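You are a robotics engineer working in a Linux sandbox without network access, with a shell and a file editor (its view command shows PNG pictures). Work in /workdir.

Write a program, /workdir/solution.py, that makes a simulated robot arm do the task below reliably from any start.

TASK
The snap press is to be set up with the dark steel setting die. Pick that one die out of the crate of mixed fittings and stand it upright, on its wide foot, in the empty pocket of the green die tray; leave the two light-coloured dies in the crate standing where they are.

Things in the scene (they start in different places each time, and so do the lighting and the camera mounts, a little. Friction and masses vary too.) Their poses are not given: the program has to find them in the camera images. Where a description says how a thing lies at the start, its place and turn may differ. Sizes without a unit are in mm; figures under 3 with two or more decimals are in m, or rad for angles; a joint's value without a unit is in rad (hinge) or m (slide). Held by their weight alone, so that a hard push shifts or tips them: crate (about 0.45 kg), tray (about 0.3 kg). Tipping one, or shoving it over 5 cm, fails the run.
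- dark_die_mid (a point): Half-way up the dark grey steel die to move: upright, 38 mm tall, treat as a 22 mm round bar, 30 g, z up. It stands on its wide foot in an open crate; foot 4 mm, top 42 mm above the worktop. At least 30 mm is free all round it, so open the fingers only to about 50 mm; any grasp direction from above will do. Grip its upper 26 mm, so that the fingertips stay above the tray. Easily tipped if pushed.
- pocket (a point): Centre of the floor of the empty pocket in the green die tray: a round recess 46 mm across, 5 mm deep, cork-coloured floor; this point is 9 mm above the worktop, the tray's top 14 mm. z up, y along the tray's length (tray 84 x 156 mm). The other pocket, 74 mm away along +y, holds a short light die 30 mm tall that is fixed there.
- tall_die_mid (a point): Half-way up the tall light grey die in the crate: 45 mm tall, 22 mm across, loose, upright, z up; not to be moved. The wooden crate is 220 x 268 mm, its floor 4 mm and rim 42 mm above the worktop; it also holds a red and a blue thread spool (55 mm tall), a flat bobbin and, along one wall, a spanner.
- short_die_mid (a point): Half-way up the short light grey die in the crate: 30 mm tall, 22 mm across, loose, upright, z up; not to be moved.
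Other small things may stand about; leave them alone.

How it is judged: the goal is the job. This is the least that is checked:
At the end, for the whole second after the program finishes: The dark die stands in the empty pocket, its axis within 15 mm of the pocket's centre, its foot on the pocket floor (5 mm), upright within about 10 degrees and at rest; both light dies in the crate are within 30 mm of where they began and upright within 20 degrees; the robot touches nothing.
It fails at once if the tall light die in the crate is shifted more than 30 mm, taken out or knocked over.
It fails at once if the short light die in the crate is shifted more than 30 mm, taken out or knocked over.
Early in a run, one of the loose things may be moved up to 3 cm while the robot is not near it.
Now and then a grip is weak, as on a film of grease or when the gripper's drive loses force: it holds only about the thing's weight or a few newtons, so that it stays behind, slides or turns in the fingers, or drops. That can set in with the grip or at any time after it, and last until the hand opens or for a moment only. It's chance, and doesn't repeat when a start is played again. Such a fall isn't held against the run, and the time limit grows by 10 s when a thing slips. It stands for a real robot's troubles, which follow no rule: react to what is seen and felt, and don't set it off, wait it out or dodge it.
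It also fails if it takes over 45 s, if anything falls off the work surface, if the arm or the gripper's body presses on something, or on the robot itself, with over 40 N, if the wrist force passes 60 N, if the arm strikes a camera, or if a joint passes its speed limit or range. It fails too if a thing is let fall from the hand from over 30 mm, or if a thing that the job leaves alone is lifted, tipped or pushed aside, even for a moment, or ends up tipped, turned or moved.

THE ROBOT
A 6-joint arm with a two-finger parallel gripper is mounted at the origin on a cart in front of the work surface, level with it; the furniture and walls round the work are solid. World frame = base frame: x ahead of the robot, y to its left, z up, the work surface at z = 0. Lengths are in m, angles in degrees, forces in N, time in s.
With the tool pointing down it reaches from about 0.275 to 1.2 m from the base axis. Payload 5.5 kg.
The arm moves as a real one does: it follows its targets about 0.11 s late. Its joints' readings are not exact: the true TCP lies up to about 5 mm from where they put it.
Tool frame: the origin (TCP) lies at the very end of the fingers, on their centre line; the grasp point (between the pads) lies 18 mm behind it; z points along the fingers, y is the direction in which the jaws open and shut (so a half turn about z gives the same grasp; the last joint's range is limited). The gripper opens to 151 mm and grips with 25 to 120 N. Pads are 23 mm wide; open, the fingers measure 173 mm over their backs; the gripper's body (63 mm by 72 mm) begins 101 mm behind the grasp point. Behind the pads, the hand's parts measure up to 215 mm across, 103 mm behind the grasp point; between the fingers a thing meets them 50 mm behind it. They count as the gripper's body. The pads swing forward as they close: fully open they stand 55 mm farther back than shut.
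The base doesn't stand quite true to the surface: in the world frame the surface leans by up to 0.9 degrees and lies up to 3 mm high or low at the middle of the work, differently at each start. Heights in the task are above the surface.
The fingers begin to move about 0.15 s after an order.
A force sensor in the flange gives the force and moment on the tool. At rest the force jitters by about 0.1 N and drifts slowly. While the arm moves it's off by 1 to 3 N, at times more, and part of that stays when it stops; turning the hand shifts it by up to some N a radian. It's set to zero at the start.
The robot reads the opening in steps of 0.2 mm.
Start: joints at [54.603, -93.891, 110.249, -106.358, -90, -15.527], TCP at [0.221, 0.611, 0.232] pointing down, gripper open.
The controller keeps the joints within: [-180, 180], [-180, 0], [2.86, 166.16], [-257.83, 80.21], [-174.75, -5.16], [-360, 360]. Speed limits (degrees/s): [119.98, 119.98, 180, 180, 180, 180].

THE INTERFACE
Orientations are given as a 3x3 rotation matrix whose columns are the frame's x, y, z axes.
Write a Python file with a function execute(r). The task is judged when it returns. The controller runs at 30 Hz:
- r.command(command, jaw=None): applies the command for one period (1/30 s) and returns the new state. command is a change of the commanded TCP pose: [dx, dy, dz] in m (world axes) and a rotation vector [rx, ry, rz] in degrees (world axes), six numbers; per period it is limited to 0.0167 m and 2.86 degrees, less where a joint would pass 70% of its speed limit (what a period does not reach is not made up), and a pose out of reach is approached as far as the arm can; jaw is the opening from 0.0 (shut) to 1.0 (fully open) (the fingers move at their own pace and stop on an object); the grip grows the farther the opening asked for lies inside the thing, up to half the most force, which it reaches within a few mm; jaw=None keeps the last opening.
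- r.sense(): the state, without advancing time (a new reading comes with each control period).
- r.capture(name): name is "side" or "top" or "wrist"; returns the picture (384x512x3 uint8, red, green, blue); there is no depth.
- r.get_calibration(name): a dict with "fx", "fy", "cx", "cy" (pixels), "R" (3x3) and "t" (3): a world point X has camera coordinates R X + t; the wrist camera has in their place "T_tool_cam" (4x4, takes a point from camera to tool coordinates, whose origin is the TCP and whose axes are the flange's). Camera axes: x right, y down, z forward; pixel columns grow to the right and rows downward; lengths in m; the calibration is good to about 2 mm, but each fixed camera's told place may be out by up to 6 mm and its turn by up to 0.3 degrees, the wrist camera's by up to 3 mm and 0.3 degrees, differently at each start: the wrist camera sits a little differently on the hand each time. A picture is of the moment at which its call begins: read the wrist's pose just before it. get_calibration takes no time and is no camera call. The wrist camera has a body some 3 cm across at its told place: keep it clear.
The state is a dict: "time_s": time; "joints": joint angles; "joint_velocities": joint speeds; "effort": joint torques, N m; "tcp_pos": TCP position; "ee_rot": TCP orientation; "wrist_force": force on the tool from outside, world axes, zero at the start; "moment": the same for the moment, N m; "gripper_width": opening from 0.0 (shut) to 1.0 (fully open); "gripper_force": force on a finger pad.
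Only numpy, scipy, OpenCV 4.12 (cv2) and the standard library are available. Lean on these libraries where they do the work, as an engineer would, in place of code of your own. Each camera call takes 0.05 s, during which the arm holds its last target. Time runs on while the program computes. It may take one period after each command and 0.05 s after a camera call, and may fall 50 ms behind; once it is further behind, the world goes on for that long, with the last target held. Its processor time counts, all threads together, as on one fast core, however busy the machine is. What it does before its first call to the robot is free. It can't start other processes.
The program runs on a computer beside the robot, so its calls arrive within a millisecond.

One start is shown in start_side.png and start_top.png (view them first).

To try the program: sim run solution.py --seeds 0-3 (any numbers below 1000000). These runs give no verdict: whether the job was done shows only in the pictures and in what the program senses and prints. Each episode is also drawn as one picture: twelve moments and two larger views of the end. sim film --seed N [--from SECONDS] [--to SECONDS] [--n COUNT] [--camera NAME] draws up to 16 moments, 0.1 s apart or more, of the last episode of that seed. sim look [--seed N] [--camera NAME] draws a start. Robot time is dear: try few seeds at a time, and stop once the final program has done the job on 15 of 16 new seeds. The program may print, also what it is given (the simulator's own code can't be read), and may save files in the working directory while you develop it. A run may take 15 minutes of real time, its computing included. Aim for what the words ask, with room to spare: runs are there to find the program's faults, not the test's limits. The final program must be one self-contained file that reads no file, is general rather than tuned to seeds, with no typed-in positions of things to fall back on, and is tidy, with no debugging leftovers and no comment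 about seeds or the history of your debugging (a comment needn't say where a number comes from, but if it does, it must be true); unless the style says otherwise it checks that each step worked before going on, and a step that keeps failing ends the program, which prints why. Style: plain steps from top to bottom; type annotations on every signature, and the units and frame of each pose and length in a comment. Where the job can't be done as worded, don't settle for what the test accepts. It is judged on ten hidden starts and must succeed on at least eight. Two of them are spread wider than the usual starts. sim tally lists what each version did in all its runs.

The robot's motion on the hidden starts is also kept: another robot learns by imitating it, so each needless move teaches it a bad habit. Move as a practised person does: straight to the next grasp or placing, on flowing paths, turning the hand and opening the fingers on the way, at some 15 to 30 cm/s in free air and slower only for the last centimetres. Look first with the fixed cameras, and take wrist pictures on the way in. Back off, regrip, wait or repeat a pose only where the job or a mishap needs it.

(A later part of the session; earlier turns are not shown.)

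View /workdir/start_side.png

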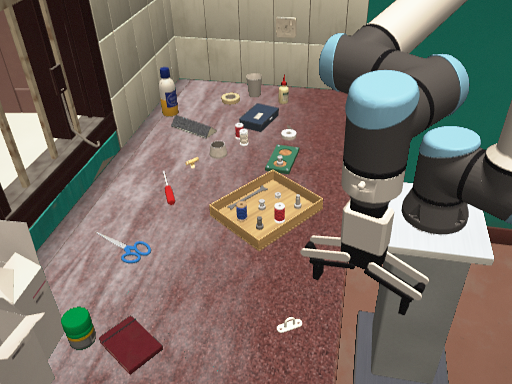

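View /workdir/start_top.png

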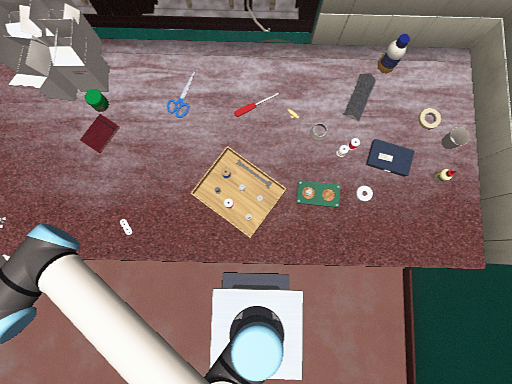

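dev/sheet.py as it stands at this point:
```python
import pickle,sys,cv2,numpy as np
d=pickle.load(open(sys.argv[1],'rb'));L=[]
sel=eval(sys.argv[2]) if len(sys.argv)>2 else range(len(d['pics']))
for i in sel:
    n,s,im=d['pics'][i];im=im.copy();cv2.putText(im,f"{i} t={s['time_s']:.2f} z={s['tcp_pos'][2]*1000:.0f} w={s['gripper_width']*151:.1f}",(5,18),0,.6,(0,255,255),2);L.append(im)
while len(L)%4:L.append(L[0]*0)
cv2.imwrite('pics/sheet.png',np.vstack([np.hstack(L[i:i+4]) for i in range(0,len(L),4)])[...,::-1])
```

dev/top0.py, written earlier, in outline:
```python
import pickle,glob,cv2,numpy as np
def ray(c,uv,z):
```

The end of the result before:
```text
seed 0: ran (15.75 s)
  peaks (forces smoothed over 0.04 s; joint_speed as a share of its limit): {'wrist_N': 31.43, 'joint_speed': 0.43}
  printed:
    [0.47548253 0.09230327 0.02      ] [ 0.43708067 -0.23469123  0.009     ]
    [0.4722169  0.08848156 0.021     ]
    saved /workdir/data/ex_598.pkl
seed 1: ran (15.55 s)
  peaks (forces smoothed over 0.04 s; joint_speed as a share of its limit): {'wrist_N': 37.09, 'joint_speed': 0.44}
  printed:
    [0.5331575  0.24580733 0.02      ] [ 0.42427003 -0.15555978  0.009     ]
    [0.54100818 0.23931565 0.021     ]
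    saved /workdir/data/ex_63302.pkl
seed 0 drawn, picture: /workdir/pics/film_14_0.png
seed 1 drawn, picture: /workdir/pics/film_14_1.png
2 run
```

```bash
cd /workdir; python3 dev/sheet.py data/ex_598.pkl "range(3,27)"; cat > dev/log.py <<'E'
import pickle,sys,numpy as np
np.set_printoptions(precision=1,suppress=True,linewidth=200)
d=pickle.load(open(sys.argv[1],'rb'));a,b=float(sys.argv[2]),float(sys.argv[3]);k=int(sys.argv[4]) if len(sys.argv)>4 else 1
p=np.array([.2209,.6113,.232])
for i,(c,j,s) in enumerate(d['log']):
    p=p+c[:3]
    if a<=s['time_s']<=b and i%k==0:print(f"{s['time_s']:.2f}",p*1000,s['tcp_pos']*1000,s['wrist_force'],f"w={s['gripper_width']*151:.1f} gf={s['gripper_force']:.1f}",j and round(j,3))
E
python3 dev/log.py data/ex_598.pkl 0 11 3;python3 dev/log.py data/ex_598.pkl 11 14
```

View /workdir/pics/sheet.png

```text
0.08 [220.9 611.3 232. ] [220.9 611.3 232. ] [-0.1 -0.2  0.1] w=150.9 gf=0.0 0.331
0.18 [221.2 610.7 231.8] [221.  611.2 232. ] [-0.1  0.3  0.2] w=150.9 gf=0.0 0.331
0.28 [222.5 608.  231.2] [221.4 610.5 231.8] [-0.1 -0.4 -0. ] w=143.0 gf=0.0 0.331
0.43 [225.3 602.4 229.9] [223.5 606.  230.8] [-0.  -0.5 -0.1] w=121.7 gf=0.0 0.331
0.53 [229.9 592.9 227.7] [225.7 601.7 229.8] [-0.6  1.7 -0.7] w=103.3 gf=0.0 0.331
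0.63 [236.7 579.2 224.4] [230.2 592.5 227.5] [-0.6  1.8 -0.6] w=83.4 gf=0.0 0.331
0.78 [245.6 561.  220.2] [240.  572.4 222.8] [ 0.4 -1.7 -0.6] w=59.3 gf=0.0 0.331
0.88 [256.6 538.6 214.9] [246.5 559.7 220. ] [-0.9  1.1 -0. ] w=50.0 gf=0.0 0.331
0.98 [269.6 512.  208.7] [257.  538.4 215. ] [-0.1  0.2 -0.9] w=50.0 gf=0.0 0.331
1.13 [284.3 481.9 201.6] [275.2 500.7 206. ] [ 3.8 -3.3 -1.6] w=50.0 gf=0.0 0.331
1.23 [300.6 448.8 193.8] [285.7 480.1 201.4] [1.1 2.1 0.4] w=50.0 gf=0.0 0.331
1.33 [317.9 413.5 185.5] [301. 449. 194.] [ 0.7  0.3 -0.4] w=50.0 gf=0.0 0.331
1.48 [336.  376.7 176.9] [324.9 399.7 182.2] [ 5.8 -5.4 -1.1] w=50.0 gf=0.0 0.331
1.58 [354.3 339.3 168.1] [337.4 374.8 176.6] [2.7 1.5 1.1] w=50.0 gf=0.0 0.331
1.68 [372.5 302.2 159.3] [354.7 339.9 168.3] [ 3.7 -1.7 -0.3] w=50.0 gf=0.0 0.331
1.83 [390.1 266.3 150.9] [379.4 288.8 156.1] [ 7.1 -6.9 -1.7] w=50.0 gf=0.0 0.331
1.93 [406.7 232.4 142.9] [391.3 264.8 150.6] [ 5.6 -1.1  1.1] w=50.0 gf=0.0 0.331
2.03 [422.  201.2 135.6] [406.8 233.3 143.2] [ 6.8 -2.9  0.3] w=50.0 gf=0.0 0.331
2.18 [435.6 173.4 129.1] [427.4 190.8 133.1] [ 7.  -7.7 -1.5] w=50.0 gf=0.0 0.331
2.28 [447.3 149.6 123.5] [436.3 172.5 128.9] [ 6.5 -2.2  0.7] w=50.0 gf=0.0 0.331
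2.38 [457.  130.  118.9] [447.2 150.5 123.7] [ 5.9 -5.6 -0.9] w=50.0 gf=0.0 0.331
2.53 [464.4 114.8 115.3] [459.9 124.2 117.5] [ 6.  -7.6 -0.4] w=50.0 gf=0.0 0.331
2.63 [469.7 103.9 112.7] [464.6 114.5 115.2] [ 6.4 -5.2 -0. ] w=50.0 gf=0.0 0.331
2.73 [473.1  97.1 111.1] [469.5 104.6 112.9] [ 7.2 -5.4 -1.2] w=50.0 gf=0.0 0.331
2.88 [474.8  93.5 110.3] [473.8  95.7 110.8] [ 7.1 -6.6 -0.2] w=50.0 gf=0.0 0.331
2.98 [475.4  92.4 110. ] [474.8  93.6 110.3] [ 6.7 -5.7  0. ] w=50.0 gf=0.0 0.331
3.08 [475.4  92.3 110. ] [475.4  92.6 110. ] [ 7.2 -5.4 -0.3] w=50.0 gf=0.0 None
3.18 [475.4  92.3 110. ] [475.5  92.3 110. ] [ 6.9 -5.7 -0.4] w=50.0 gf=0.0 None
3.28 [475.4  92.3 110. ] [475.5  92.3 110. ] [ 6.7 -5.6 -0.2] w=50.0 gf=0.0 None
3.43 [475.4  92.3 109.9] [475.5  92.3 110. ] [ 6.9 -5.5 -0.2] w=50.0 gf=0.0 None
3.53 [475.4  92.3 107.4] [475.5  92.3 109.7] [ 6.9 -5.3  0. ] w=50.0 gf=0.0 None
3.63 [475.4  92.3  99.5] [475.7  92.3 107. ] [ 6.3 -5.9  0.1] w=50.0 gf=0.0 None
3.73 [475.4  92.3  87.2] [475.8  92.3  99.2] [ 6.7 -5.6  0.9] w=50.0 gf=0.0 None
3.88 [475.4  92.3  74.2] [475.6  92.3  85.6] [ 7.4 -5.9  1.3] w=50.0 gf=0.0 None
3.98 [475.4  92.3  64.6] [475.6  92.3  74.7] [ 6.2 -5.5  0.4] w=50.0 gf=0.0 None
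4.08 [475.4  92.3  60.4] [475.3  92.3  65.3] [ 6.9 -6.3 -0.8] w=50.0 gf=0.0 None
4.23 [475.4  92.3  60. ] [475.2  92.3  60.2] [ 6.9 -5.9 -0.2] w=50.0 gf=0.0 None
4.33 [475.4  92.3  60. ] [475.4  92.3  60. ] [ 6.8 -5.7 -0. ] w=50.0 gf=0.0 None
4.43 [475.4  92.3  60. ] [475.5  92.3  60. ] [ 6.7 -5.6 -0.1] w=50.0 gf=0.0 None
4.58 [475.4  92.3  60. ] [475.5  92.3  60. ] [ 6.9 -5.7 -0.1] w=50.0 gf=0.0 None
4.68 [474.8  91.5  60. ] [475.4  92.2  60. ] [ 6.6 -5.8  0.3] w=50.0 gf=0.0 None
4.78 [473.3  89.8  60. ] [474.7  91.4  60. ] [ 6.7 -5.7 -0.2] w=50.0 gf=0.0 None
4.88 [472.3  88.6  60. ] [473.4  89.9  60. ] [ 6.8 -5.9  0.1] w=50.0 gf=0.0 None
4.98 [472.2  88.5  60. ] [472.5  88.8  60. ] [ 6.8 -5.7 -0.2] w=50.0 gf=0.0 None
5.08 [472.2  88.5  58.6] [472.3  88.5  59.9] [ 6.7 -5.7  0.1] w=50.0 gf=0.0 None
5.18 [472.2  88.5  54.2] [472.4  88.5  58.4] [ 6.5 -6.3  0.4] w=50.0 gf=0.0 None
5.28 [472.2  88.5  46.8] [472.4  88.5  54. ] [ 7.1 -6.   0.4] w=50.0 gf=0.0 None
5.38 [472.2  88.5  38. ] [472.4  88.5  46.8] [ 6.7 -5.3  0.5] w=50.0 gf=0.0 None
5.48 [472.2  88.5  30. ] [472.3  88.5  38.3] [ 6.5 -6.2  0.1] w=50.0 gf=0.0 None
5.58 [472.2  88.5  24.4] [472.2  88.5  30.4] [ 6.3 -5.8  0.1] w=50.0 gf=0.0 None
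5.68 [472.2  88.5  22.2] [472.1  88.5  24.9] [ 7.  -5.6 -0. ] w=50.0 gf=0.0 None
5.78 [472.2  88.5  22. ] [472.   88.5  22.5] [ 6.7 -5.9 -0.1] w=50.0 gf=0.0 None
5.88 [472.2  88.5  22. ] [472.1  88.5  22. ] [ 6.8 -5.6  0.2] w=50.0 gf=0.0 None
5.98 [472.2  88.5  22. ] [472.2  88.5  22. ] [ 6.6 -5.6  0.1] w=50.0 gf=0.0 None
6.13 [472.2  88.5  22. ] [472.2  88.5  22. ] [ 6.6 -5.6  0.1] w=50.0 gf=0.0 0.08
6.23 [472.2  88.5  22. ] [472.2  88.5  22. ] [ 6.7 -5.5  0.1] w=50.0 gf=0.0 0.08
6.33 [472.2  88.5  22. ] [472.2  88.5  22. ] [ 6.8 -5.6 -0.1] w=38.3 gf=0.0 0.08
6.43 [472.2  88.5  22. ] [472.2  88.5  22. ] [ 6.6 -5.4  0.4] w=22.4 gf=0.5 0.08
6.53 [472.2  88.5  22. ] [472.9  88.4  22.5] [ 5.7 -5.5  8.8] w=18.6 gf=60.1 0.08
6.63 [472.2  88.5  22. ] [472.9  88.4  22.5] [ 5.6 -5.3  8.8] w=18.6 gf=60.1 0.08
6.73 [472.2  88.5  22. ] [472.9  88.4  22.5] [ 5.8 -5.5  8.9] w=18.6 gf=60.1 0.08
6.83 [472.2  88.5  22. ] [472.9  88.4  22.5] [ 5.5 -5.3  8.8] w=18.6 gf=60.1 0.08
6.93 [472.2  88.5  22. ] [472.9  88.4  22.5] [ 5.7 -5.4  8.8] w=18.6 gf=60.1 0.08
7.03 [472.2  88.5  22. ] [472.9  88.4  22.5] [ 5.8 -5.6  8.7] w=18.6 gf=60.1 0.08
7.23 [472.2  88.5  22. ] [472.9  88.4  22.5] [ 5.7 -5.4  8.8] w=18.6 gf=60.1 None
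7.33 [472.2  88.5  24.8] [472.7  88.4  22.7] [ 6.8 -5.8 -0.5] w=18.6 gf=60.3 None
7.43 [472.2  88.5  33.9] [472.   88.5  25.4] [ 6.6 -5.5 -1.7] w=18.6 gf=60.3 None
7.53 [472.2  88.5  49. ] [471.8  88.5  34.3] [ 6.9 -5.2 -1.8] w=18.6 gf=60.4 None
7.68 [472.2  88.5  67.1] [472.5  88.4  56. ] [ 6.5 -5.8  2.5] w=18.6 gf=60.4 None
7.78 [472.2  88.5  83.6] [472.1  88.5  67.7] [ 6.8 -5.  -1.9] w=18.6 gf=60.4 None
7.88 [472.2  88.5  95. ] [472.3  88.5  82.8] [ 6.7 -5.2  1. ] w=18.6 gf=60.4 None
7.98 [472.2  88.5  99.6] [472.6  88.4  94. ] [ 6.1 -6.   0.7] w=18.6 gf=60.4 None
8.13 [472.2  88.4 100. ] [472.5  88.4  99.8] [ 6.8 -5.7 -0.4] w=18.6 gf=60.4 None
8.23 [472.1  87.3 100. ] [472.3  88.3 100. ] [ 6.7 -5.5 -0.3] w=18.6 gf=60.4 None
8.33 [471.6  82.7 100. ] [472.   86.9 100. ] [ 6.8 -5.8  0. ] w=18.6 gf=60.4 None
8.48 [470.5  73.2 100. ] [471.2  79.3 100. ] [ 6.7 -6.5 -0. ] w=18.6 gf=60.4 None
8.58 [468.9  58.1 100. ] [470.4  72.1 100. ] [ 6.9 -4.  -1.1] w=18.6 gf=60.4 None
8.68 [466.6  37.3 100. ] [468.9  57.6 100. ] [ 6.9 -5.  -1.1] w=18.6 gf=60.4 None
8.83 [463.8  11.5 100. ] [465.7  27.7 100. ] [ 6.4 -8.3 -1. ] w=18.6 gf=60.4 None
8.93 [460.6 -18.3 100. ] [463.8   9.7 100. ] [ 5.1 -3.5  0. ] w=18.6 gf=60.4 None
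9.03 [457.  -50.8 100. ] [460.8 -18.3 100. ] [ 6.8 -5.8  1.8] w=18.6 gf=60.4 None
9.18 [453.4 -84.3 100. ] [456.1 -63.5 100.1] [  6.6 -10.6  -0.1] w=18.6 gf=60.4 None
9.28 [ 449.8 -117.4  100. ] [453.4 -85.9  99.9] [ 7.2 -4.2 -0.6] w=18.6 gf=60.4 None
9.38 [ 446.4 -148.2  100. ] [ 450.2 -116.6  100. ] [ 6.6 -6.   0.3] w=18.6 gf=60.4 None
9.53 [ 443.5 -175.5  100. ] [ 445.7 -158.7  100.1] [ 7.  -9.8 -0.6] w=18.6 gf=60.4 None
9.63 [ 441. -198.  100.] [ 443.5 -176.3  100. ] [ 7.8 -5.4 -0. ] w=18.6 gf=60.4 None
9.73 [ 439.2 -215.1  100. ] [ 441.3 -197.   100. ] [ 6.7 -6.3 -0.5] w=18.6 gf=60.4 None
9.88 [ 437.9 -226.4  100. ] [ 438.8 -219.5  100. ] [ 6.2 -8.1 -0.4] w=18.6 gf=60.4 None
9.98 [ 437.3 -232.5  100. ] [ 438.  -226.4  100. ] [ 6.  -5.2 -0.8] w=18.6 gf=60.4 None
10.08 [ 437.1 -234.5  100. ] [ 437.4 -231.9  100. ] [ 6.9 -5.6 -0.3] w=18.6 gf=60.4 None
10.23 [ 437.  -234.7  100. ] [ 437.1 -234.5  100. ] [ 6.6 -5.7 -0.4] w=18.6 gf=60.4 None
10.33 [ 437.  -234.7  100. ] [ 437.1 -234.7  100. ] [ 6.9 -5.6 -0.4] w=18.6 gf=60.4 None
10.43 [ 437.  -234.7  100. ] [ 437.1 -234.7  100. ] [ 6.9 -5.8 -0.4] w=18.6 gf=60.4 None
10.63 [ 437.  -234.7   99.9] [ 437.1 -234.7  100. ] [ 6.8 -5.7 -0.2] w=18.6 gf=60.4 None
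10.73 [ 437.  -234.7   97.9] [ 437.1 -234.7   99.8] [ 6.8 -5.7 -0.1] w=18.6 gf=60.4 None
10.83 [ 437.  -234.7   90.9] [ 437.2 -234.8   97.4] [ 6.5 -5.9  0.7] w=18.6 gf=60.4 None
10.93 [ 437.  -234.7   79.2] [ 437.3 -234.9   90.5] [ 6.9 -6.3  0.3] w=18.6 gf=60.4 None
11.00 [ 437.  -234.7   70. ] [ 437.2 -234.8   83.3] [ 6.8 -5.8 -0. ] w=18.6 gf=60.4 None
11.08 [ 437.  -234.7   65.3] [ 437.  -234.6   73.8] [ 6.3 -6.  -3. ] w=18.6 gf=60.4 None
11.12 [ 437.  -234.7   60.8] [ 436.9 -234.5   71.2] [ 5.9 -6.1  0.4] w=18.6 gf=60.4 None
11.15 [ 437.  -234.7   56.5] [ 437.1 -234.7   68.3] [ 6.3 -5.7  0.7] w=18.6 gf=60.4 None
11.18 [ 437.  -234.7   52.6] [ 437.2 -234.8   64.7] [ 6.2 -5.4 -0.2] w=18.6 gf=60.4 None
11.22 [ 437.  -234.7   49.1] [ 437.2 -234.8   60.8] [ 5.9 -5.2 -1. ] w=18.6 gf=60.4 None
11.25 [ 437.  -234.7   46.2] [ 437.2 -234.8   56.9] [ 6.7 -5.4 -0. ] w=18.6 gf=60.4 None
11.28 [ 437.  -234.7   43.9] [ 437.1 -234.7   53.2] [ 6.3 -5.8 -0.6] w=18.6 gf=60.4 None
11.32 [ 437.  -234.7   42.1] [ 437.1 -234.7   49.9] [ 6.3 -6.4 -0.8] w=18.6 gf=60.4 None
11.35 [ 437.  -234.7   41. ] [ 437.  -234.6   46.9] [ 6.2 -5.7 -0.8] w=18.6 gf=60.4 None
11.38 [ 437.  -234.7   40.3] [ 436.9 -234.5   44.6] [ 6.4 -5.9 -1. ] w=18.6 gf=60.4 None
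11.42 [ 437.  -234.7   40. ] [ 436.9 -234.5   42.8] [ 6.7 -6.4 -1.7] w=18.6 gf=60.4 None
11.45 [ 437.  -234.7   40. ] [ 436.9 -234.5   41.5] [ 6.7 -5.9 -1.3] w=18.6 gf=60.4 None
11.53 [ 437.  -234.7   39.3] [ 436.9 -234.5   40.2] [ 6.5 -5.7 -0.2] w=18.6 gf=60.4 None
11.57 [ 437.  -234.7   38.6] [ 437.  -234.6   39.9] [ 6.7 -5.5  0.1] w=18.6 gf=60.4 None
11.60 [ 437.  -234.7   38. ] [ 437.  -234.6   39.6] [ 6.5 -5.7  0.3] w=18.6 gf=60.4 None
11.63 [ 437.  -234.7   37.3] [ 437.1 -234.7   39.2] [ 6.5 -5.9  0.7] w=18.6 gf=60.4 None
11.67 [ 437.  -234.7   36.6] [ 437.1 -234.7   38.6] [ 6.6 -6.   0.2] w=18.6 gf=60.4 None
11.70 [ 437.  -234.7   35.9] [ 437.1 -234.7   38. ] [ 6.7 -6.   0. ] w=18.6 gf=60.4 None
11.73 [ 437.  -234.7   35.3] [ 437.1 -234.7   37.3] [ 7.3 -6.   0.1] w=18.6 gf=60.4 None
11.77 [ 437.  -234.7   34.6] [ 437.1 -234.7   36.6] [ 6.6 -6.1 -0. ] w=18.6 gf=60.4 None
11.80 [ 437.  -234.7   33.9] [ 437.1 -234.7   36. ] [ 6.9 -5.6  0.1] w=18.6 gf=60.4 None
11.83 [ 437.  -234.7   33.2] [ 437.1 -234.7   35.3] [ 6.6 -5.9 -0.3] w=18.6 gf=60.4 None
11.87 [ 437.  -234.7   32.6] [ 437.1 -234.7   34.6] [ 6.3 -5.9 -0.2] w=18.6 gf=60.4 None
11.90 [ 437.  -234.7   31.9] [ 437.1 -234.7   33.9] [ 7.2 -5.9 -0.2] w=18.6 gf=60.4 None
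11.93 [ 437.  -234.7   31.2] [ 437.1 -234.7   33.3] [ 7.4 -5.9  0. ] w=18.6 gf=60.4 None
11.97 [ 437.  -234.7   30.5] [ 437.1 -234.7   32.6] [ 6.9 -5.7 -0.3] w=18.6 gf=60.4 None
12.00 [ 437.  -234.7   29.9] [ 437.1 -234.7   31.9] [ 6.9 -6.  -0.3] w=18.6 gf=60.4 None
12.03 [ 437.  -234.7   29.2] [ 437.1 -234.7   31.2] [ 6.7 -6.2 -0.4] w=18.6 gf=60.4 None
12.07 [ 437.  -234.7   28.5] [ 437.1 -234.7   30.6] [ 7.  -5.9 -0.2] w=18.6 gf=60.4 None
12.10 [ 437.  -234.7   27.8] [ 437.1 -234.7   29.9] [ 5.3 -4.  12.7] w=18.6 gf=62.3 None
12.13 [ 437.  -234.7   27.8] [ 437.4 -235.    29.6] [ 3.3 -2.3 25.1] w=18.6 gf=63.5 None
12.17 [ 437.  -234.7   27.8] [ 437.8 -235.5   29.6] [ 2.9 -2.  29. ] w=18.6 gf=64.1 None
12.20 [ 437.  -234.7   27.8] [ 438.1 -235.8   29.5] [ 3.  -1.8 30.6] w=18.6 gf=64.2 None
12.23 [ 437.  -234.7   27.8] [ 438.2 -236.    29.5] [ 2.6 -1.4 31.1] w=18.6 gf=64.3 None
12.27 [ 437.  -234.7   27.8] [ 438.3 -236.1   29.5] [ 2.4 -1.7 30.7] w=18.6 gf=64.2 None
12.30 [ 437.  -234.7   27.8] [ 438.4 -236.1   29.5] [ 2.5 -1.4 30.4] w=18.6 gf=64.2 None
12.33 [ 437.  -234.7   27.8] [ 438.4 -236.1   29.5] [ 2.4 -1.1 31.1] w=18.6 gf=64.2 None
12.37 [ 437.  -234.7   27.8] [ 438.4 -236.1   29.5] [ 2.4 -1.1 31. ] w=18.6 gf=64.3 None
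12.40 [ 437.  -234.7   27.8] [ 438.4 -236.1   29.5] [ 2.2 -1.1 31.1] w=18.6 gf=64.2 None
12.43 [ 437.  -234.7   27.8] [ 438.4 -236.1   29.5] [ 2.1 -1.  31. ] w=18.6 gf=64.2 None
12.47 [ 437.  -234.7   27.8] [ 438.4 -236.1   29.5] [ 2.2 -1.  31. ] w=18.6 gf=64.2 None
12.50 [ 437.  -234.7   27.8] [ 438.4 -236.1   29.5] [ 2.4 -1.2 31. ] w=18.6 gf=64.2 None
12.58 [ 437.  -234.7   27.8] [ 438.4 -236.1   29.5] [ 2.3 -1.1 30.8] w=18.6 gf=64.2 0.298
12.62 [ 437.  -234.7   27.8] [ 438.4 -236.1   29.5] [ 2.3 -1.2 30.9] w=18.6 gf=64.2 0.298
12.65 [ 437.  -234.7   27.8] [ 438.4 -236.1   29.5] [ 2.3 -1.1 30.9] w=18.6 gf=64.2 0.298
12.68 [ 437.  -234.7   27.8] [ 438.4 -236.1   29.5] [ 2.3 -1.1 30.8] w=18.6 gf=64.2 0.298
12.72 [ 437.  -234.7   27.8] [ 438.4 -236.1   29.5] [ 7.4 -6.6  9.4] w=20.1 gf=35.1 0.298
12.75 [ 437.  -234.7   27.8] [ 438.  -235.7   29. ] [ 6.  -5.6  0.4] w=25.0 gf=0.0 0.298
12.78 [ 437.  -234.7   27.8] [ 437.5 -235.1   28.4] [ 6.3 -5.1 -0.1] w=30.3 gf=0.0 0.298
12.82 [ 437.  -234.7   27.8] [ 437.2 -234.8   28.1] [ 6.7 -5.5 -0.3] w=35.6 gf=0.0 0.298
12.85 [ 437.  -234.7   27.8] [ 437.1 -234.7   27.9] [ 6.7 -5.6  0.2] w=40.9 gf=0.0 0.298
12.88 [ 437.  -234.7   27.8] [ 437.1 -234.7   27.9] [ 6.9 -5.7  0.3] w=44.5 gf=0.0 0.298
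12.92 [ 437.  -234.7   27.8] [ 437.1 -234.7   27.9] [ 6.9 -5.8  0.1] w=44.9 gf=0.0 0.298
12.95 [ 437.  -234.7   27.8] [ 437.1 -234.7   27.9] [ 6.8 -5.9  0.2] w=44.9 gf=0.0 0.298
12.98 [ 437.  -234.7   27.8] [ 437.1 -234.7   27.9] [ 6.8 -5.8  0.4] w=44.9 gf=0.0 0.298
13.02 [ 437.  -234.7   27.8] [ 437.1 -234.7   27.8] [ 7.1 -5.8  0.3] w=44.9 gf=0.0 0.298
13.05 [ 437.  -234.7   27.8] [ 437.1 -234.7   27.9] [ 6.9 -5.9  0.3] w=44.9 gf=0.0 0.298
13.08 [ 437.  -234.7   27.8] [ 437.1 -234.7   27.9] [ 6.9 -5.9  0.4] w=44.9 gf=0.0 0.298
13.12 [ 437.  -234.7   27.8] [ 437.1 -234.7   27.8] [ 7.  -5.9  0.2] w=44.9 gf=0.0 0.298
13.15 [ 437.  -234.7   27.8] [ 437.1 -234.7   27.8] [ 7.1 -6.   0.3] w=44.9 gf=0.0 0.298
13.18 [ 437.  -234.7   27.8] [ 437.1 -234.7   27.8] [ 6.9 -5.8  0.2] w=44.9 gf=0.0 0.298
13.22 [ 437.  -234.7   27.8] [ 437.1 -234.7   27.9] [ 6.9 -5.9  0.3] w=44.9 gf=0.0 0.298
13.25 [ 437.  -234.7   27.8] [ 437.1 -234.7   27.9] [ 6.9 -5.9  0.4] w=44.9 gf=0.0 0.298
13.33 [ 437.  -234.7   27.9] [ 437.1 -234.7   27.8] [ 6.9 -5.8  0.2] w=44.9 gf=0.0 None
13.37 [ 437.  -234.7   28.2] [ 437.1 -234.7   27.9] [ 6.9 -5.9  0.3] w=44.9 gf=0.0 None
13.40 [ 437.  -234.7   28.9] [ 437.1 -234.7   27.9] [ 6.9 -5.9  0.1] w=44.9 gf=0.0 None
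13.43 [ 437.  -234.7   30.2] [ 437.  -234.6   28.1] [ 6.6 -5.6 -0.1] w=44.9 gf=0.0 None
13.47 [ 437.  -234.7   32.2] [ 437.  -234.6   28.5] [ 6.5 -5.6 -0.5] w=44.9 gf=0.0 None
13.50 [ 437.  -234.7   34.9] [ 437.  -234.6   29.3] [ 6.6 -5.5 -0.9] w=44.9 gf=0.0 None
13.53 [ 437.  -234.7   38.3] [ 436.9 -234.5   30.7] [ 6.6 -4.9 -1.6] w=44.9 gf=0.0 None
13.57 [ 437.  -234.7   42.4] [ 436.9 -234.5   32.7] [ 6.4 -5.6 -1.5] w=44.9 gf=0.0 None
13.60 [ 437.  -234.7   47.2] [ 436.8 -234.5   35.4] [ 6.6 -5.6 -1.9] w=44.9 gf=0.0 None
13.68 [ 437.  -234.7   52.5] [ 437.1 -234.7   43.6] [ 7.6 -5.9  1.7] w=44.9 gf=0.0 None
13.72 [ 437.  -234.7   58.3] [ 437.2 -234.8   46.1] [ 6.6 -5.4 -1.9] w=44.9 gf=0.0 None
13.75 [ 437.  -234.7   64.4] [ 437.  -234.6   49.2] [ 6.5 -5.3 -2. ] w=44.9 gf=0.0 None
13.78 [ 437.  -234.7   70.7] [ 436.9 -234.5   53.5] [ 6.4 -5.8 -1.1] w=44.9 gf=0.0 None
13.82 [ 437.  -234.7   77.1] [ 436.8 -234.4   58.6] [ 5.9 -6.5 -1.6] w=44.9 gf=0.0 None
13.85 [ 437.  -234.7   83.4] [ 436.9 -234.5   64.3] [ 6.1 -5.6 -0.3] w=44.9 gf=0.0 None
13.88 [ 437.  -234.7   89.5] [ 437.  -234.6   70.4] [ 5.8 -6.5 -0.9] w=44.9 gf=0.0 None
13.92 [ 437.  -234.7   95.3] [ 437.1 -234.7   76.6] [ 5.8 -6.7 -0.5] w=44.9 gf=0.0 None
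13.95 [ 437.  -234.7  100.6] [ 437.1 -234.7   82.8] [ 5.4 -5.9  0.6] w=44.9 gf=0.0 None
```

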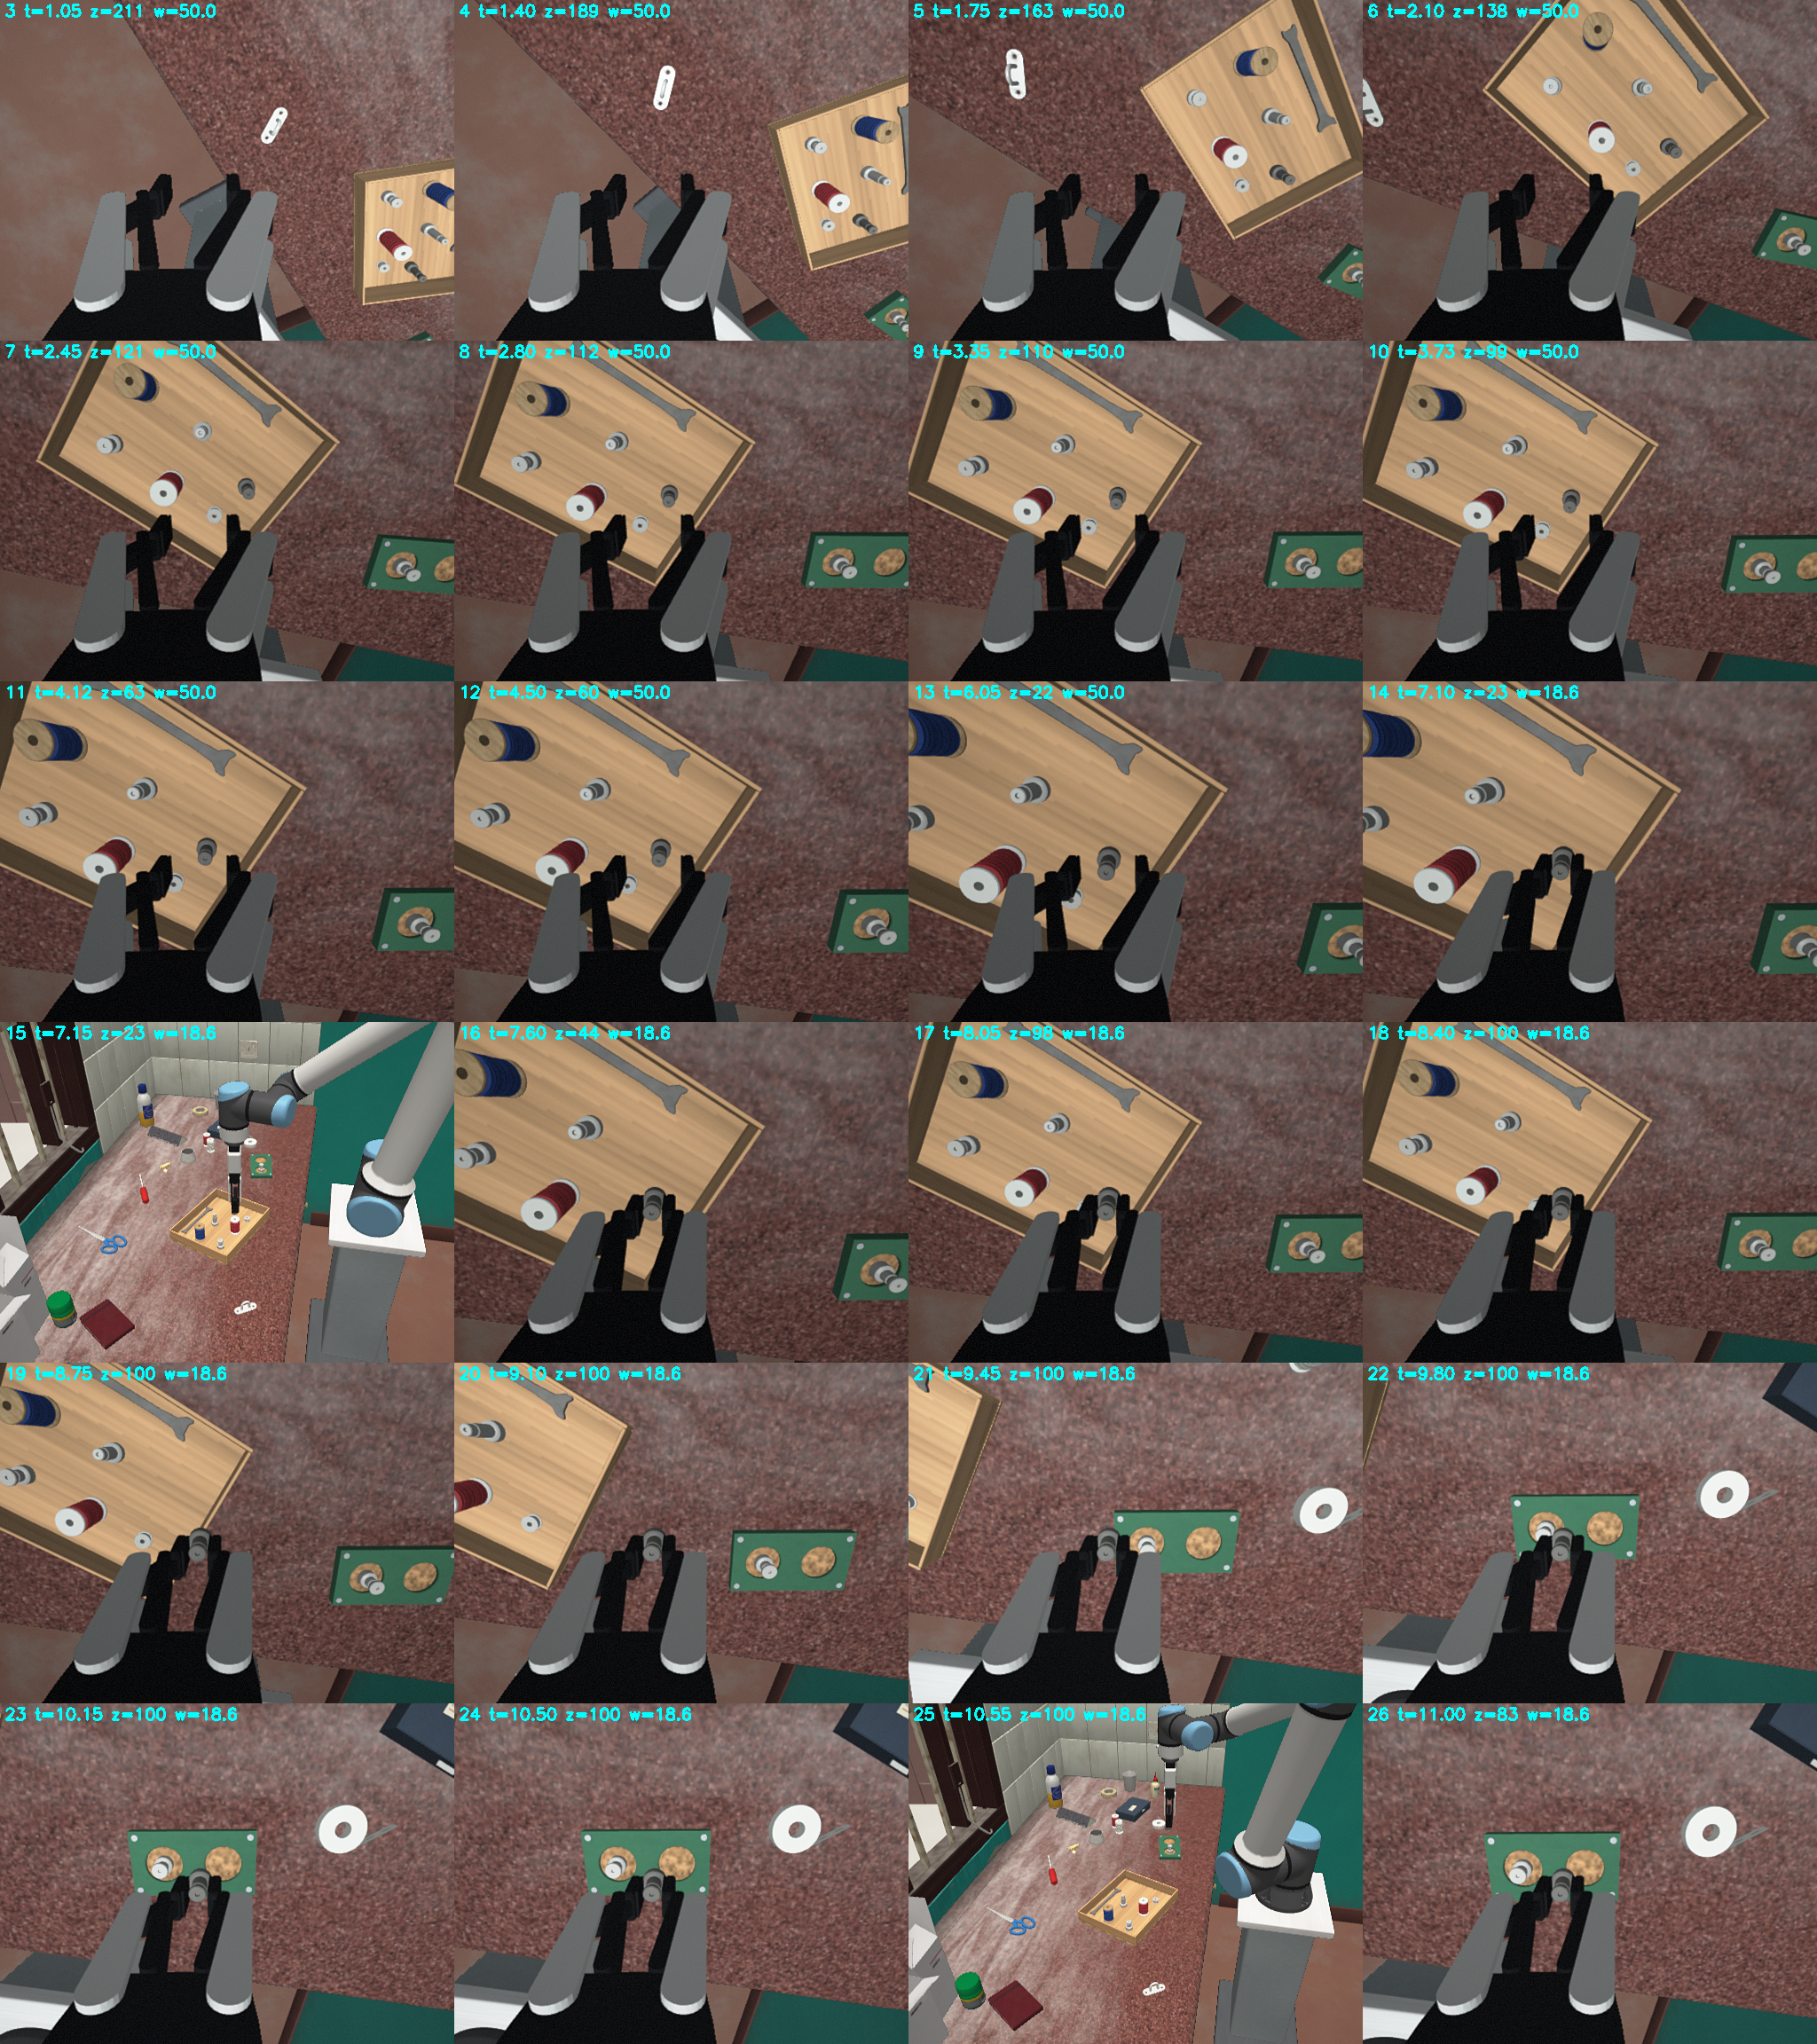

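```bash
cd /workdir; cat > dev/zoom.py <<'E'
import pickle,sys,cv2,numpy as np
rows=[]
for f in('data/ex_598.pkl','data/ex_63302.pkl'):
    d=pickle.load(open(f,'rb'));L=[]
    for i in (12,13,14,21,28,29):
        im=d['pics'][i][2];L.append(cv2.resize(im[160:250,185:275],None,fx=3.6,fy=3.6,interpolation=cv2.INTER_CUBIC))
    rows.append(np.hstack(L))
d=pickle.load(open('data/ex_598.pkl','rb'));L=[]
for i,(u,v) in((3,(468,305)),(4,(463,252)),(5,(422,196)),(6,(348,167)),(7,(278,167)),(8,(242,175))):
    im=d['pics'][i][2];L.append(cv2.resize(im[v-22:v+23,u-22:u+23],(324,324),interpolation=cv2.INTER_CUBIC))
rows.append(np.hstack(L))
cv2.imwrite('pics/sheet.png',(255*(np.vstack(rows)/255.)**.7).astype(np.uint8)[...,::-1])
E
python3 dev/zoom.py; python3 dev/log.py data/ex_63302.pkl 6.1 6.8;python3 dev/log.py data/ex_63302.pkl 11.7 12.3
```

View /workdir/pics/sheet.png

View /workdir/pics/film_14_1.png

```text
6.13 [541.  239.3  22. ] [541.  239.3  22. ] [-5.9 -0.5  0.3] w=50.0 gf=0.0 0.08
6.17 [541.  239.3  22. ] [541.  239.3  22. ] [-6.1 -0.8  0.2] w=50.0 gf=0.0 0.08
6.20 [541.  239.3  22. ] [541.  239.3  22. ] [-6.  -0.5  0.4] w=50.0 gf=0.0 0.08
6.23 [541.  239.3  22. ] [541.  239.3  22. ] [-5.9 -0.6  0.1] w=50.0 gf=0.0 0.08
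6.27 [541.  239.3  22. ] [541.  239.3  22. ] [-6.1 -0.6  0.2] w=48.5 gf=0.0 0.08
6.30 [541.  239.3  22. ] [541.  239.3  22. ] [-5.9 -0.7  0.1] w=43.6 gf=0.0 0.08
6.33 [541.  239.3  22. ] [541.  239.3  22. ] [-6.1 -0.4  0.1] w=38.3 gf=0.0 0.08
6.37 [541.  239.3  22. ] [541.  239.3  22. ] [-6.1 -0.8  0. ] w=33.0 gf=0.0 0.08
6.40 [541.  239.3  22. ] [541.  239.3  22. ] [-6.1 -0.7  0.2] w=27.7 gf=0.0 0.08
6.43 [541.  239.3  22. ] [541.  239.3  22. ] [-6.5  3.5  1.4] w=22.4 gf=0.9 0.08
6.47 [541.  239.3  22. ] [541.4 239.4  22.4] [-9.7 -1.  21. ] w=18.4 gf=59.3 0.08
6.50 [541.  239.3  22. ] [541.7 239.4  22.6] [-6.1 -0.8  7. ] w=18.1 gf=60.6 0.08
6.53 [541.  239.3  22. ] [541.7 239.4  22.6] [-6.  -0.7  7.7] w=18.1 gf=60.7 0.08
6.57 [541.  239.3  22. ] [541.7 239.4  22.6] [-5.9 -0.7  7.8] w=18.1 gf=60.7 0.08
6.60 [541.  239.3  22. ] [541.7 239.4  22.6] [-5.8 -0.6  7.8] w=18.1 gf=60.7 0.08
6.63 [541.  239.3  22. ] [541.7 239.4  22.6] [-5.9 -0.7  7.8] w=18.1 gf=60.7 0.08
6.67 [541.  239.3  22. ] [541.7 239.4  22.6] [-6.  -0.8  8.1] w=18.1 gf=60.7 0.08
6.70 [541.  239.3  22. ] [541.7 239.4  22.6] [-5.9 -0.8  7.8] w=18.1 gf=60.7 0.08
6.73 [541.  239.3  22. ] [541.7 239.4  22.6] [-6.1 -0.8  7.9] w=18.1 gf=60.7 0.08
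6.77 [541.  239.3  22. ] [541.7 239.4  22.6] [-5.9 -0.8  7.9] w=18.1 gf=60.7 0.08
6.80 [541.  239.3  22. ] [541.7 239.4  22.6] [-5.9 -0.7  7.7] w=18.1 gf=60.7 0.08
11.70 [ 424.2 -155.6   35.9] [ 424.3 -155.6   38. ] [-6.1 -0.8 -0.4] w=18.1 gf=60.6 None
11.73 [ 424.2 -155.6   35.3] [ 424.3 -155.6   37.3] [-5.7 -0.8 -0.4] w=18.1 gf=60.6 None
11.77 [ 424.2 -155.6   34.6] [ 424.3 -155.6   36.6] [-5.7 -0.5 -0.1] w=18.1 gf=60.6 None
11.80 [ 424.2 -155.6   33.9] [ 424.3 -155.6   36. ] [-5.9 -0.5 -0.2] w=18.1 gf=60.6 None
11.83 [ 424.2 -155.6   33.2] [ 424.3 -155.5   35.3] [-5.9 -0.8  0.3] w=18.1 gf=60.6 None
11.87 [ 424.2 -155.6   32.6] [ 424.3 -155.5   34.6] [-6.1 -0.8  0.1] w=18.1 gf=60.6 None
11.90 [ 424.2 -155.6   31.9] [ 424.6 -155.8   34.2] [-8.5  2.2 22.8] w=18.1 gf=63.3 None
11.93 [ 424.2 -155.6   31.9] [ 425.1 -156.2   34.1] [-8.6  2.4 30.2] w=18.1 gf=64.3 None
11.97 [ 424.2 -155.6   31.9] [ 425.5 -156.7   34. ] [-8.9  2.6 34.8] w=18.1 gf=65.0 None
12.00 [ 424.2 -155.6   31.9] [ 425.8 -156.9   34. ] [-9.1  2.8 35.7] w=18.1 gf=65.1 None
12.03 [ 424.2 -155.6   31.9] [ 426.  -157.1   34. ] [-9.3  3.1 36.4] w=18.1 gf=65.2 None
12.07 [ 424.2 -155.6   31.9] [ 426.1 -157.2   34. ] [-9.5  3.  36.3] w=18.1 gf=65.2 None
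12.10 [ 424.2 -155.6   31.9] [ 426.1 -157.2   34. ] [-9.7  3.4 36.2] w=18.1 gf=65.2 None
12.13 [ 424.2 -155.6   31.9] [ 426.2 -157.2   34. ] [-10.1   3.5  36.8] w=18.1 gf=65.2 None
12.17 [ 424.2 -155.6   31.9] [ 426.2 -157.2   34. ] [-10.1   3.6  36.8] w=18.1 gf=65.2 None
12.20 [ 424.2 -155.6   31.9] [ 426.2 -157.2   34. ] [-10.1   3.8  36.6] w=18.1 gf=65.2 None
12.23 [ 424.2 -155.6   31.9] [ 426.2 -157.2   34. ] [-10.2   3.6  36.8] w=18.1 gf=65.2 None
12.27 [ 424.2 -155.6   31.9] [ 426.2 -157.2   34. ] [-10.1   3.6  36.6] w=18.1 gf=65.2 None
12.30 [ 424.2 -155.6   31.9] [ 426.2 -157.2   34. ] [-10.1   3.8  36.8] w=18.1 gf=65.2 None
```

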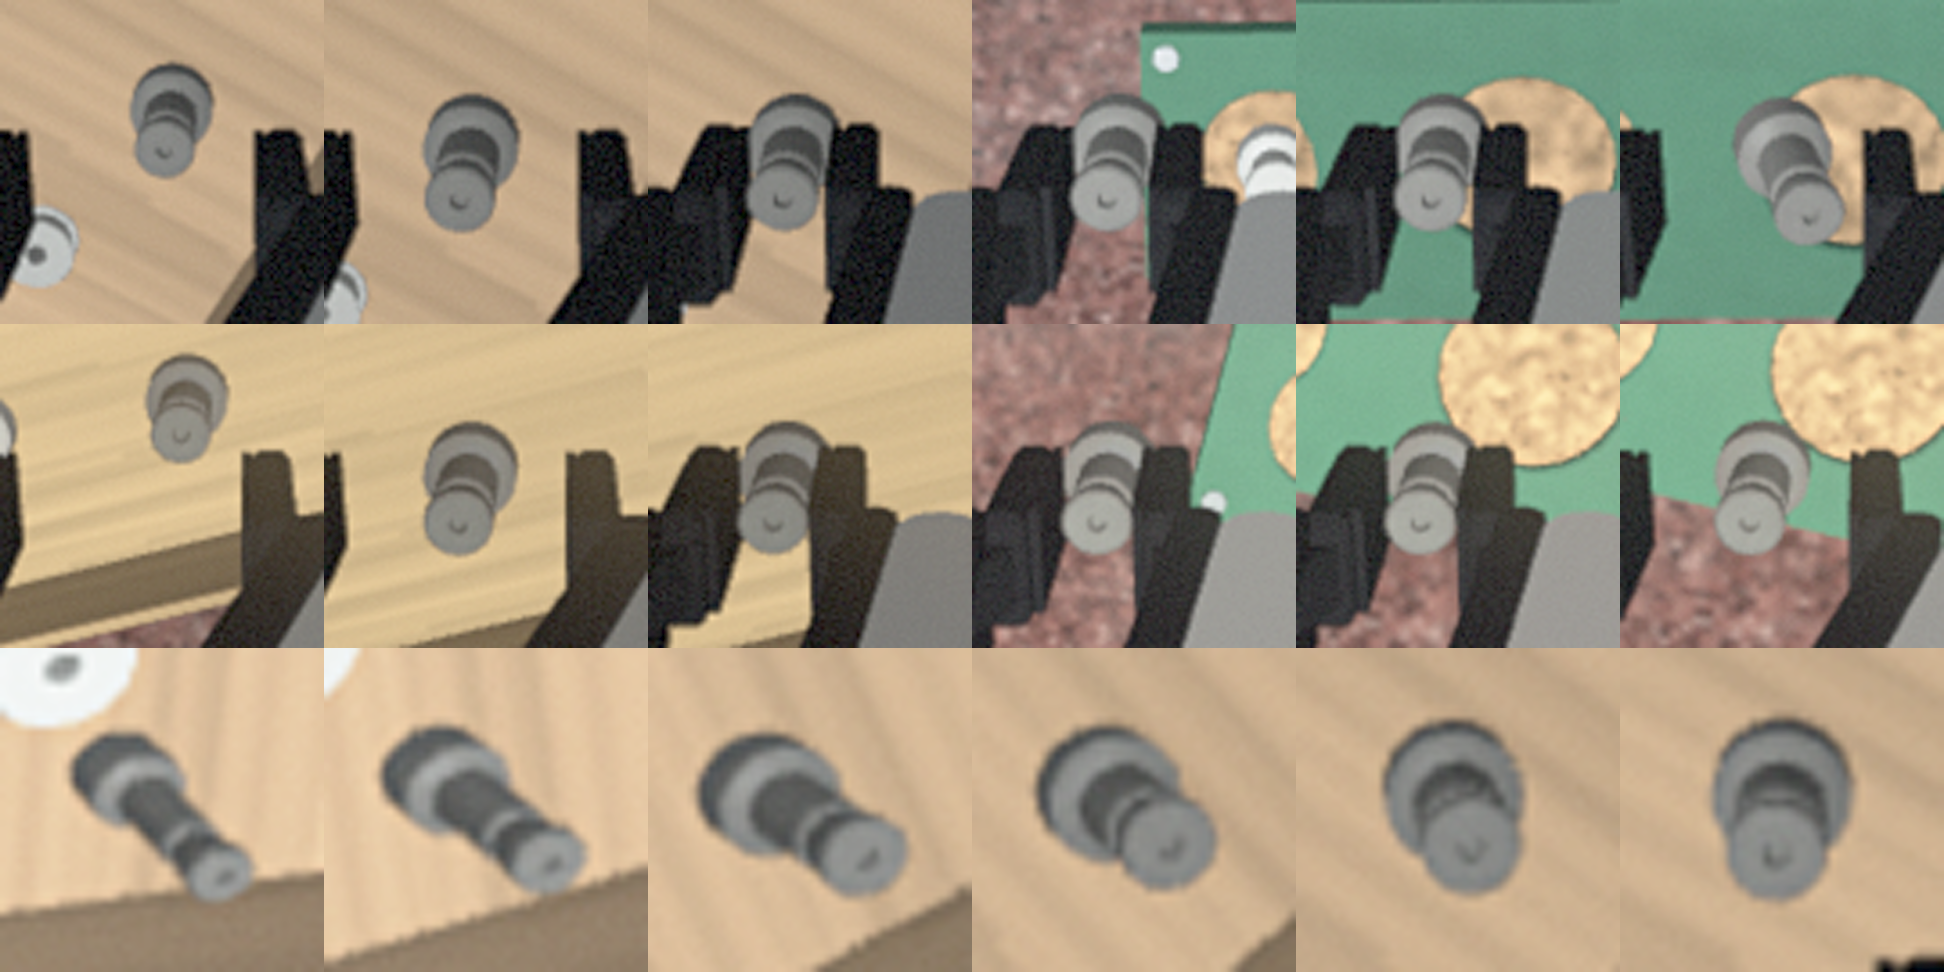

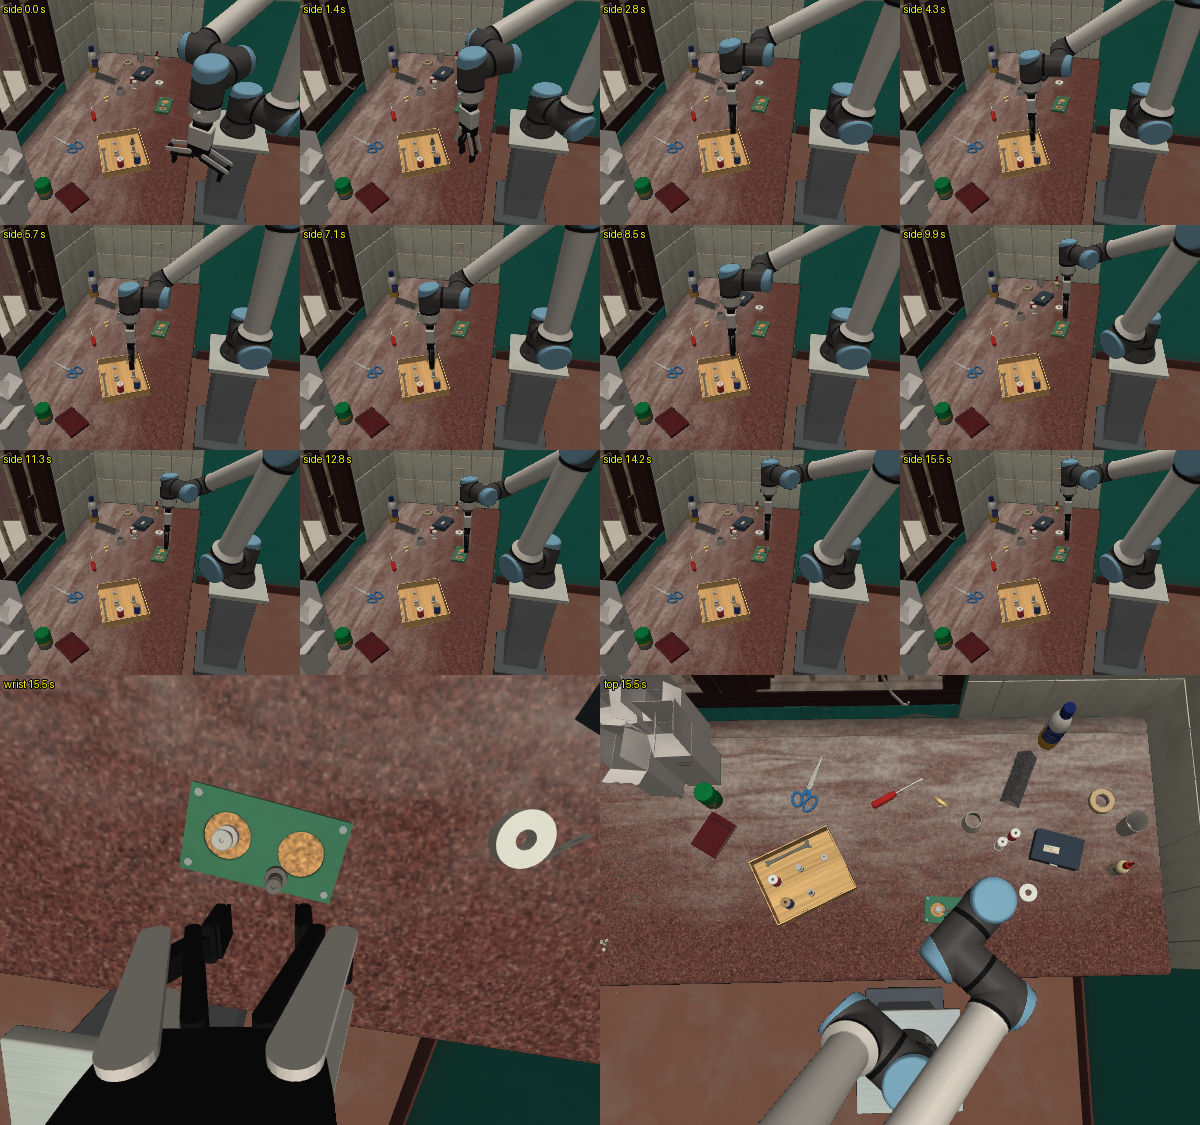

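```bash
cd /workdir; cat > dev/chk.py <<'E'
import pickle,sys,cv2,numpy as np
sys.path.insert(0,'dev');from top0 import ray
np.set_printoptions(precision=1,suppress=True,linewidth=200)
def cam(d,n,S):
    w=d['cal'][n]
    if n!='wrist':return w
    T=w['T_tool_cam'];R=S['ee_rot']@T[:3,:3];o=S['tcp_pos']+S['ee_rot']@T[:3,3];return dict(w,R=R.T,t=-R.T@o)
if __name__=='__main__':
 for f in('data/ex_598.pkl','data/ex_63302.pkl'):
  d=pickle.load(open(f,'rb'));die,pk=d['notes'];print(die*1000,pk*1000)
  for i,(n,S,im) in enumerate(d['pics']):
    c=cam(d,n,S);f=im.astype(np.float32);gb=f[...,1]-f[...,2]
    m=((gb>25)&(f[...,0]>f[...,1])).astype(np.uint8)
    k,l,st,ce=cv2.connectedComponentsWithStats(m)
    P=[(np.round(ray(c,ce[j],.009)[:2]*1000,1).tolist(),int(st[j,4])) for j in range(1,k) if st[j,4]>40 and np.linalg.norm(ray(c,ce[j],.009)-pk)<.045]
    k,l,st,ce=cv2.connectedComponentsWithStats(((gb<25)&(f[...,1]>35)).astype(np.uint8))
    D=[(np.round(ray(c,ce[j],.02)[:2]*1000,1).tolist(),int(st[j,4])) for j in range(1,k) if 20<st[j,4]<1500 and np.linalg.norm(ray(c,ce[j],.02)-die)<.035]
    print(i,n,round(S['time_s'],2),P,D if i<14 else '')
E
python3 dev/chk.py
```

```text
[475.5  92.3  20. ] [ 437.1 -234.7    9. ]
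0 top 0.0 [([437.1, -234.7], 125)] [([475.4, 92.7], 27)]
1 wrist 0.35 [] []
2 wrist 0.7 [] []
3 wrist 1.05 [] []
4 wrist 1.4 [] []
5 wrist 1.75 [] [([475.8, 84.4], 402)]
6 wrist 2.1 [] [([474.5, 86.3], 402)]
7 wrist 2.45 [([429.9, -240.4], 480)] [([473.9, 87.7], 380)]
8 wrist 2.8 [([432.6, -244.2], 758)] [([473.3, 88.0], 391)]
9 wrist 3.35 [([434.1, -259.4], 672)] [([473.1, 88.2], 401)]
10 wrist 3.73 [([431.8, -256.2], 530)] [([473.0, 88.2], 432)]
11 wrist 4.12 [] [([472.5, 88.3], 570)]
12 wrist 4.5 [] [([472.5, 88.4], 583), ([458.3, 62.5], 36)]
13 wrist 6.05 [] [([471.7, 88.6], 808), ([465.0, 114.9], 37), ([471.4, 62.1], 37)]
14 wrist 7.1 [] 
15 side 7.15 [([433.3, -237.4], 61)] 
16 wrist 7.6 [] 
17 wrist 8.05 [([432.0, -256.6], 567)] 
18 wrist 8.4 [([433.3, -258.4], 665)] 
19 wrist 8.75 [([434.9, -261.0], 873)] 
20 wrist 9.1 [([434.5, -260.0], 980)] 
21 wrist 9.45 [([434.3, -258.3], 1108)] 
22 wrist 9.8 [([434.0, -257.0], 1195)] 
23 wrist 10.15 [([434.8, -256.9], 1180)] 
24 wrist 10.5 [([434.9, -256.9], 1174)] 
25 side 10.55 [([433.3, -237.4], 61)] 
26 wrist 11.0 [([436.3, -257.8], 1168)] 
27 wrist 11.45 [([439.8, -261.1], 1051)] 
28 wrist 12.5 [([442.4, -262.5], 799)] 
29 wrist 13.25 [([440.9, -259.9], 802)] 
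30 wrist 13.6 [([440.5, -260.5], 818)] 
31 wrist 13.95 [([437.8, -254.0], 813)] 
32 wrist 14.3 [([435.0, -254.1], 705)] 
33 top 14.35 [] 
34 side 14.4 [] 
[533.2 245.8  20. ] [ 424.3 -155.6    9. ]
0 top 0.0 [([424.3, -155.6], 128)] [([532.8, 245.7], 28)]
1 wrist 0.35 [] [([532.7, 264.6], 476)]
2 wrist 0.7 [] [([532.1, 265.6], 517)]
3 wrist 1.05 [] [([542.0, 237.1], 280)]
4 wrist 1.4 [([427.1, -174.7], 255)] [([541.5, 237.5], 327)]
5 wrist 1.75 [] [([540.8, 238.4], 363)]
6 wrist 2.1 [] [([540.8, 239.3], 340)]
7 wrist 2.45 [] [([541.2, 239.5], 325)]
8 wrist 2.8 [] [([541.2, 239.3], 349)]
9 wrist 3.35 [] [([541.3, 239.1], 354)]
10 wrist 3.73 [] [([540.9, 239.3], 382)]
11 wrist 4.12 [] [([540.8, 239.4], 502)]
12 wrist 4.5 [] [([540.7, 239.3], 512)]
13 wrist 6.05 [] [([540.1, 239.5], 731)]
14 wrist 7.1 [] 
15 side 7.15 [([449.6, -181.4], 75)] 
16 wrist 7.6 [] 
17 wrist 8.05 [] 
18 wrist 8.4 [] 
19 wrist 8.75 [([446.7, -178.1], 623)] 
20 wrist 9.1 [([448.9, -179.7], 925)] 
21 wrist 9.45 [([449.1, -177.8], 1135)] 
22 wrist 9.8 [([449.2, -176.3], 1311)] 
23 wrist 10.15 [([449.2, -175.9], 1376)] 
24 wrist 10.5 [([449.2, -175.8], 1379)] 
25 side 10.55 [([449.6, -181.4], 75)] 
26 wrist 11.0 [([449.0, -175.5], 1514)] 
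27 wrist 11.45 [([449.1, -175.4], 1975)] 
28 wrist 12.3 [([449.2, -175.3], 2027)] 
29 wrist 13.05 [([449.4, -175.3], 2079)] 
30 wrist 13.4 [([449.1, -175.4], 2012)] 
31 wrist 13.75 [([449.1, -175.7], 1503)] 
32 wrist 14.1 [([449.1, -175.8], 1243)] 
33 top 14.15 [] 
34 side 14.2 [([452.7, -181.3], 64)]
```

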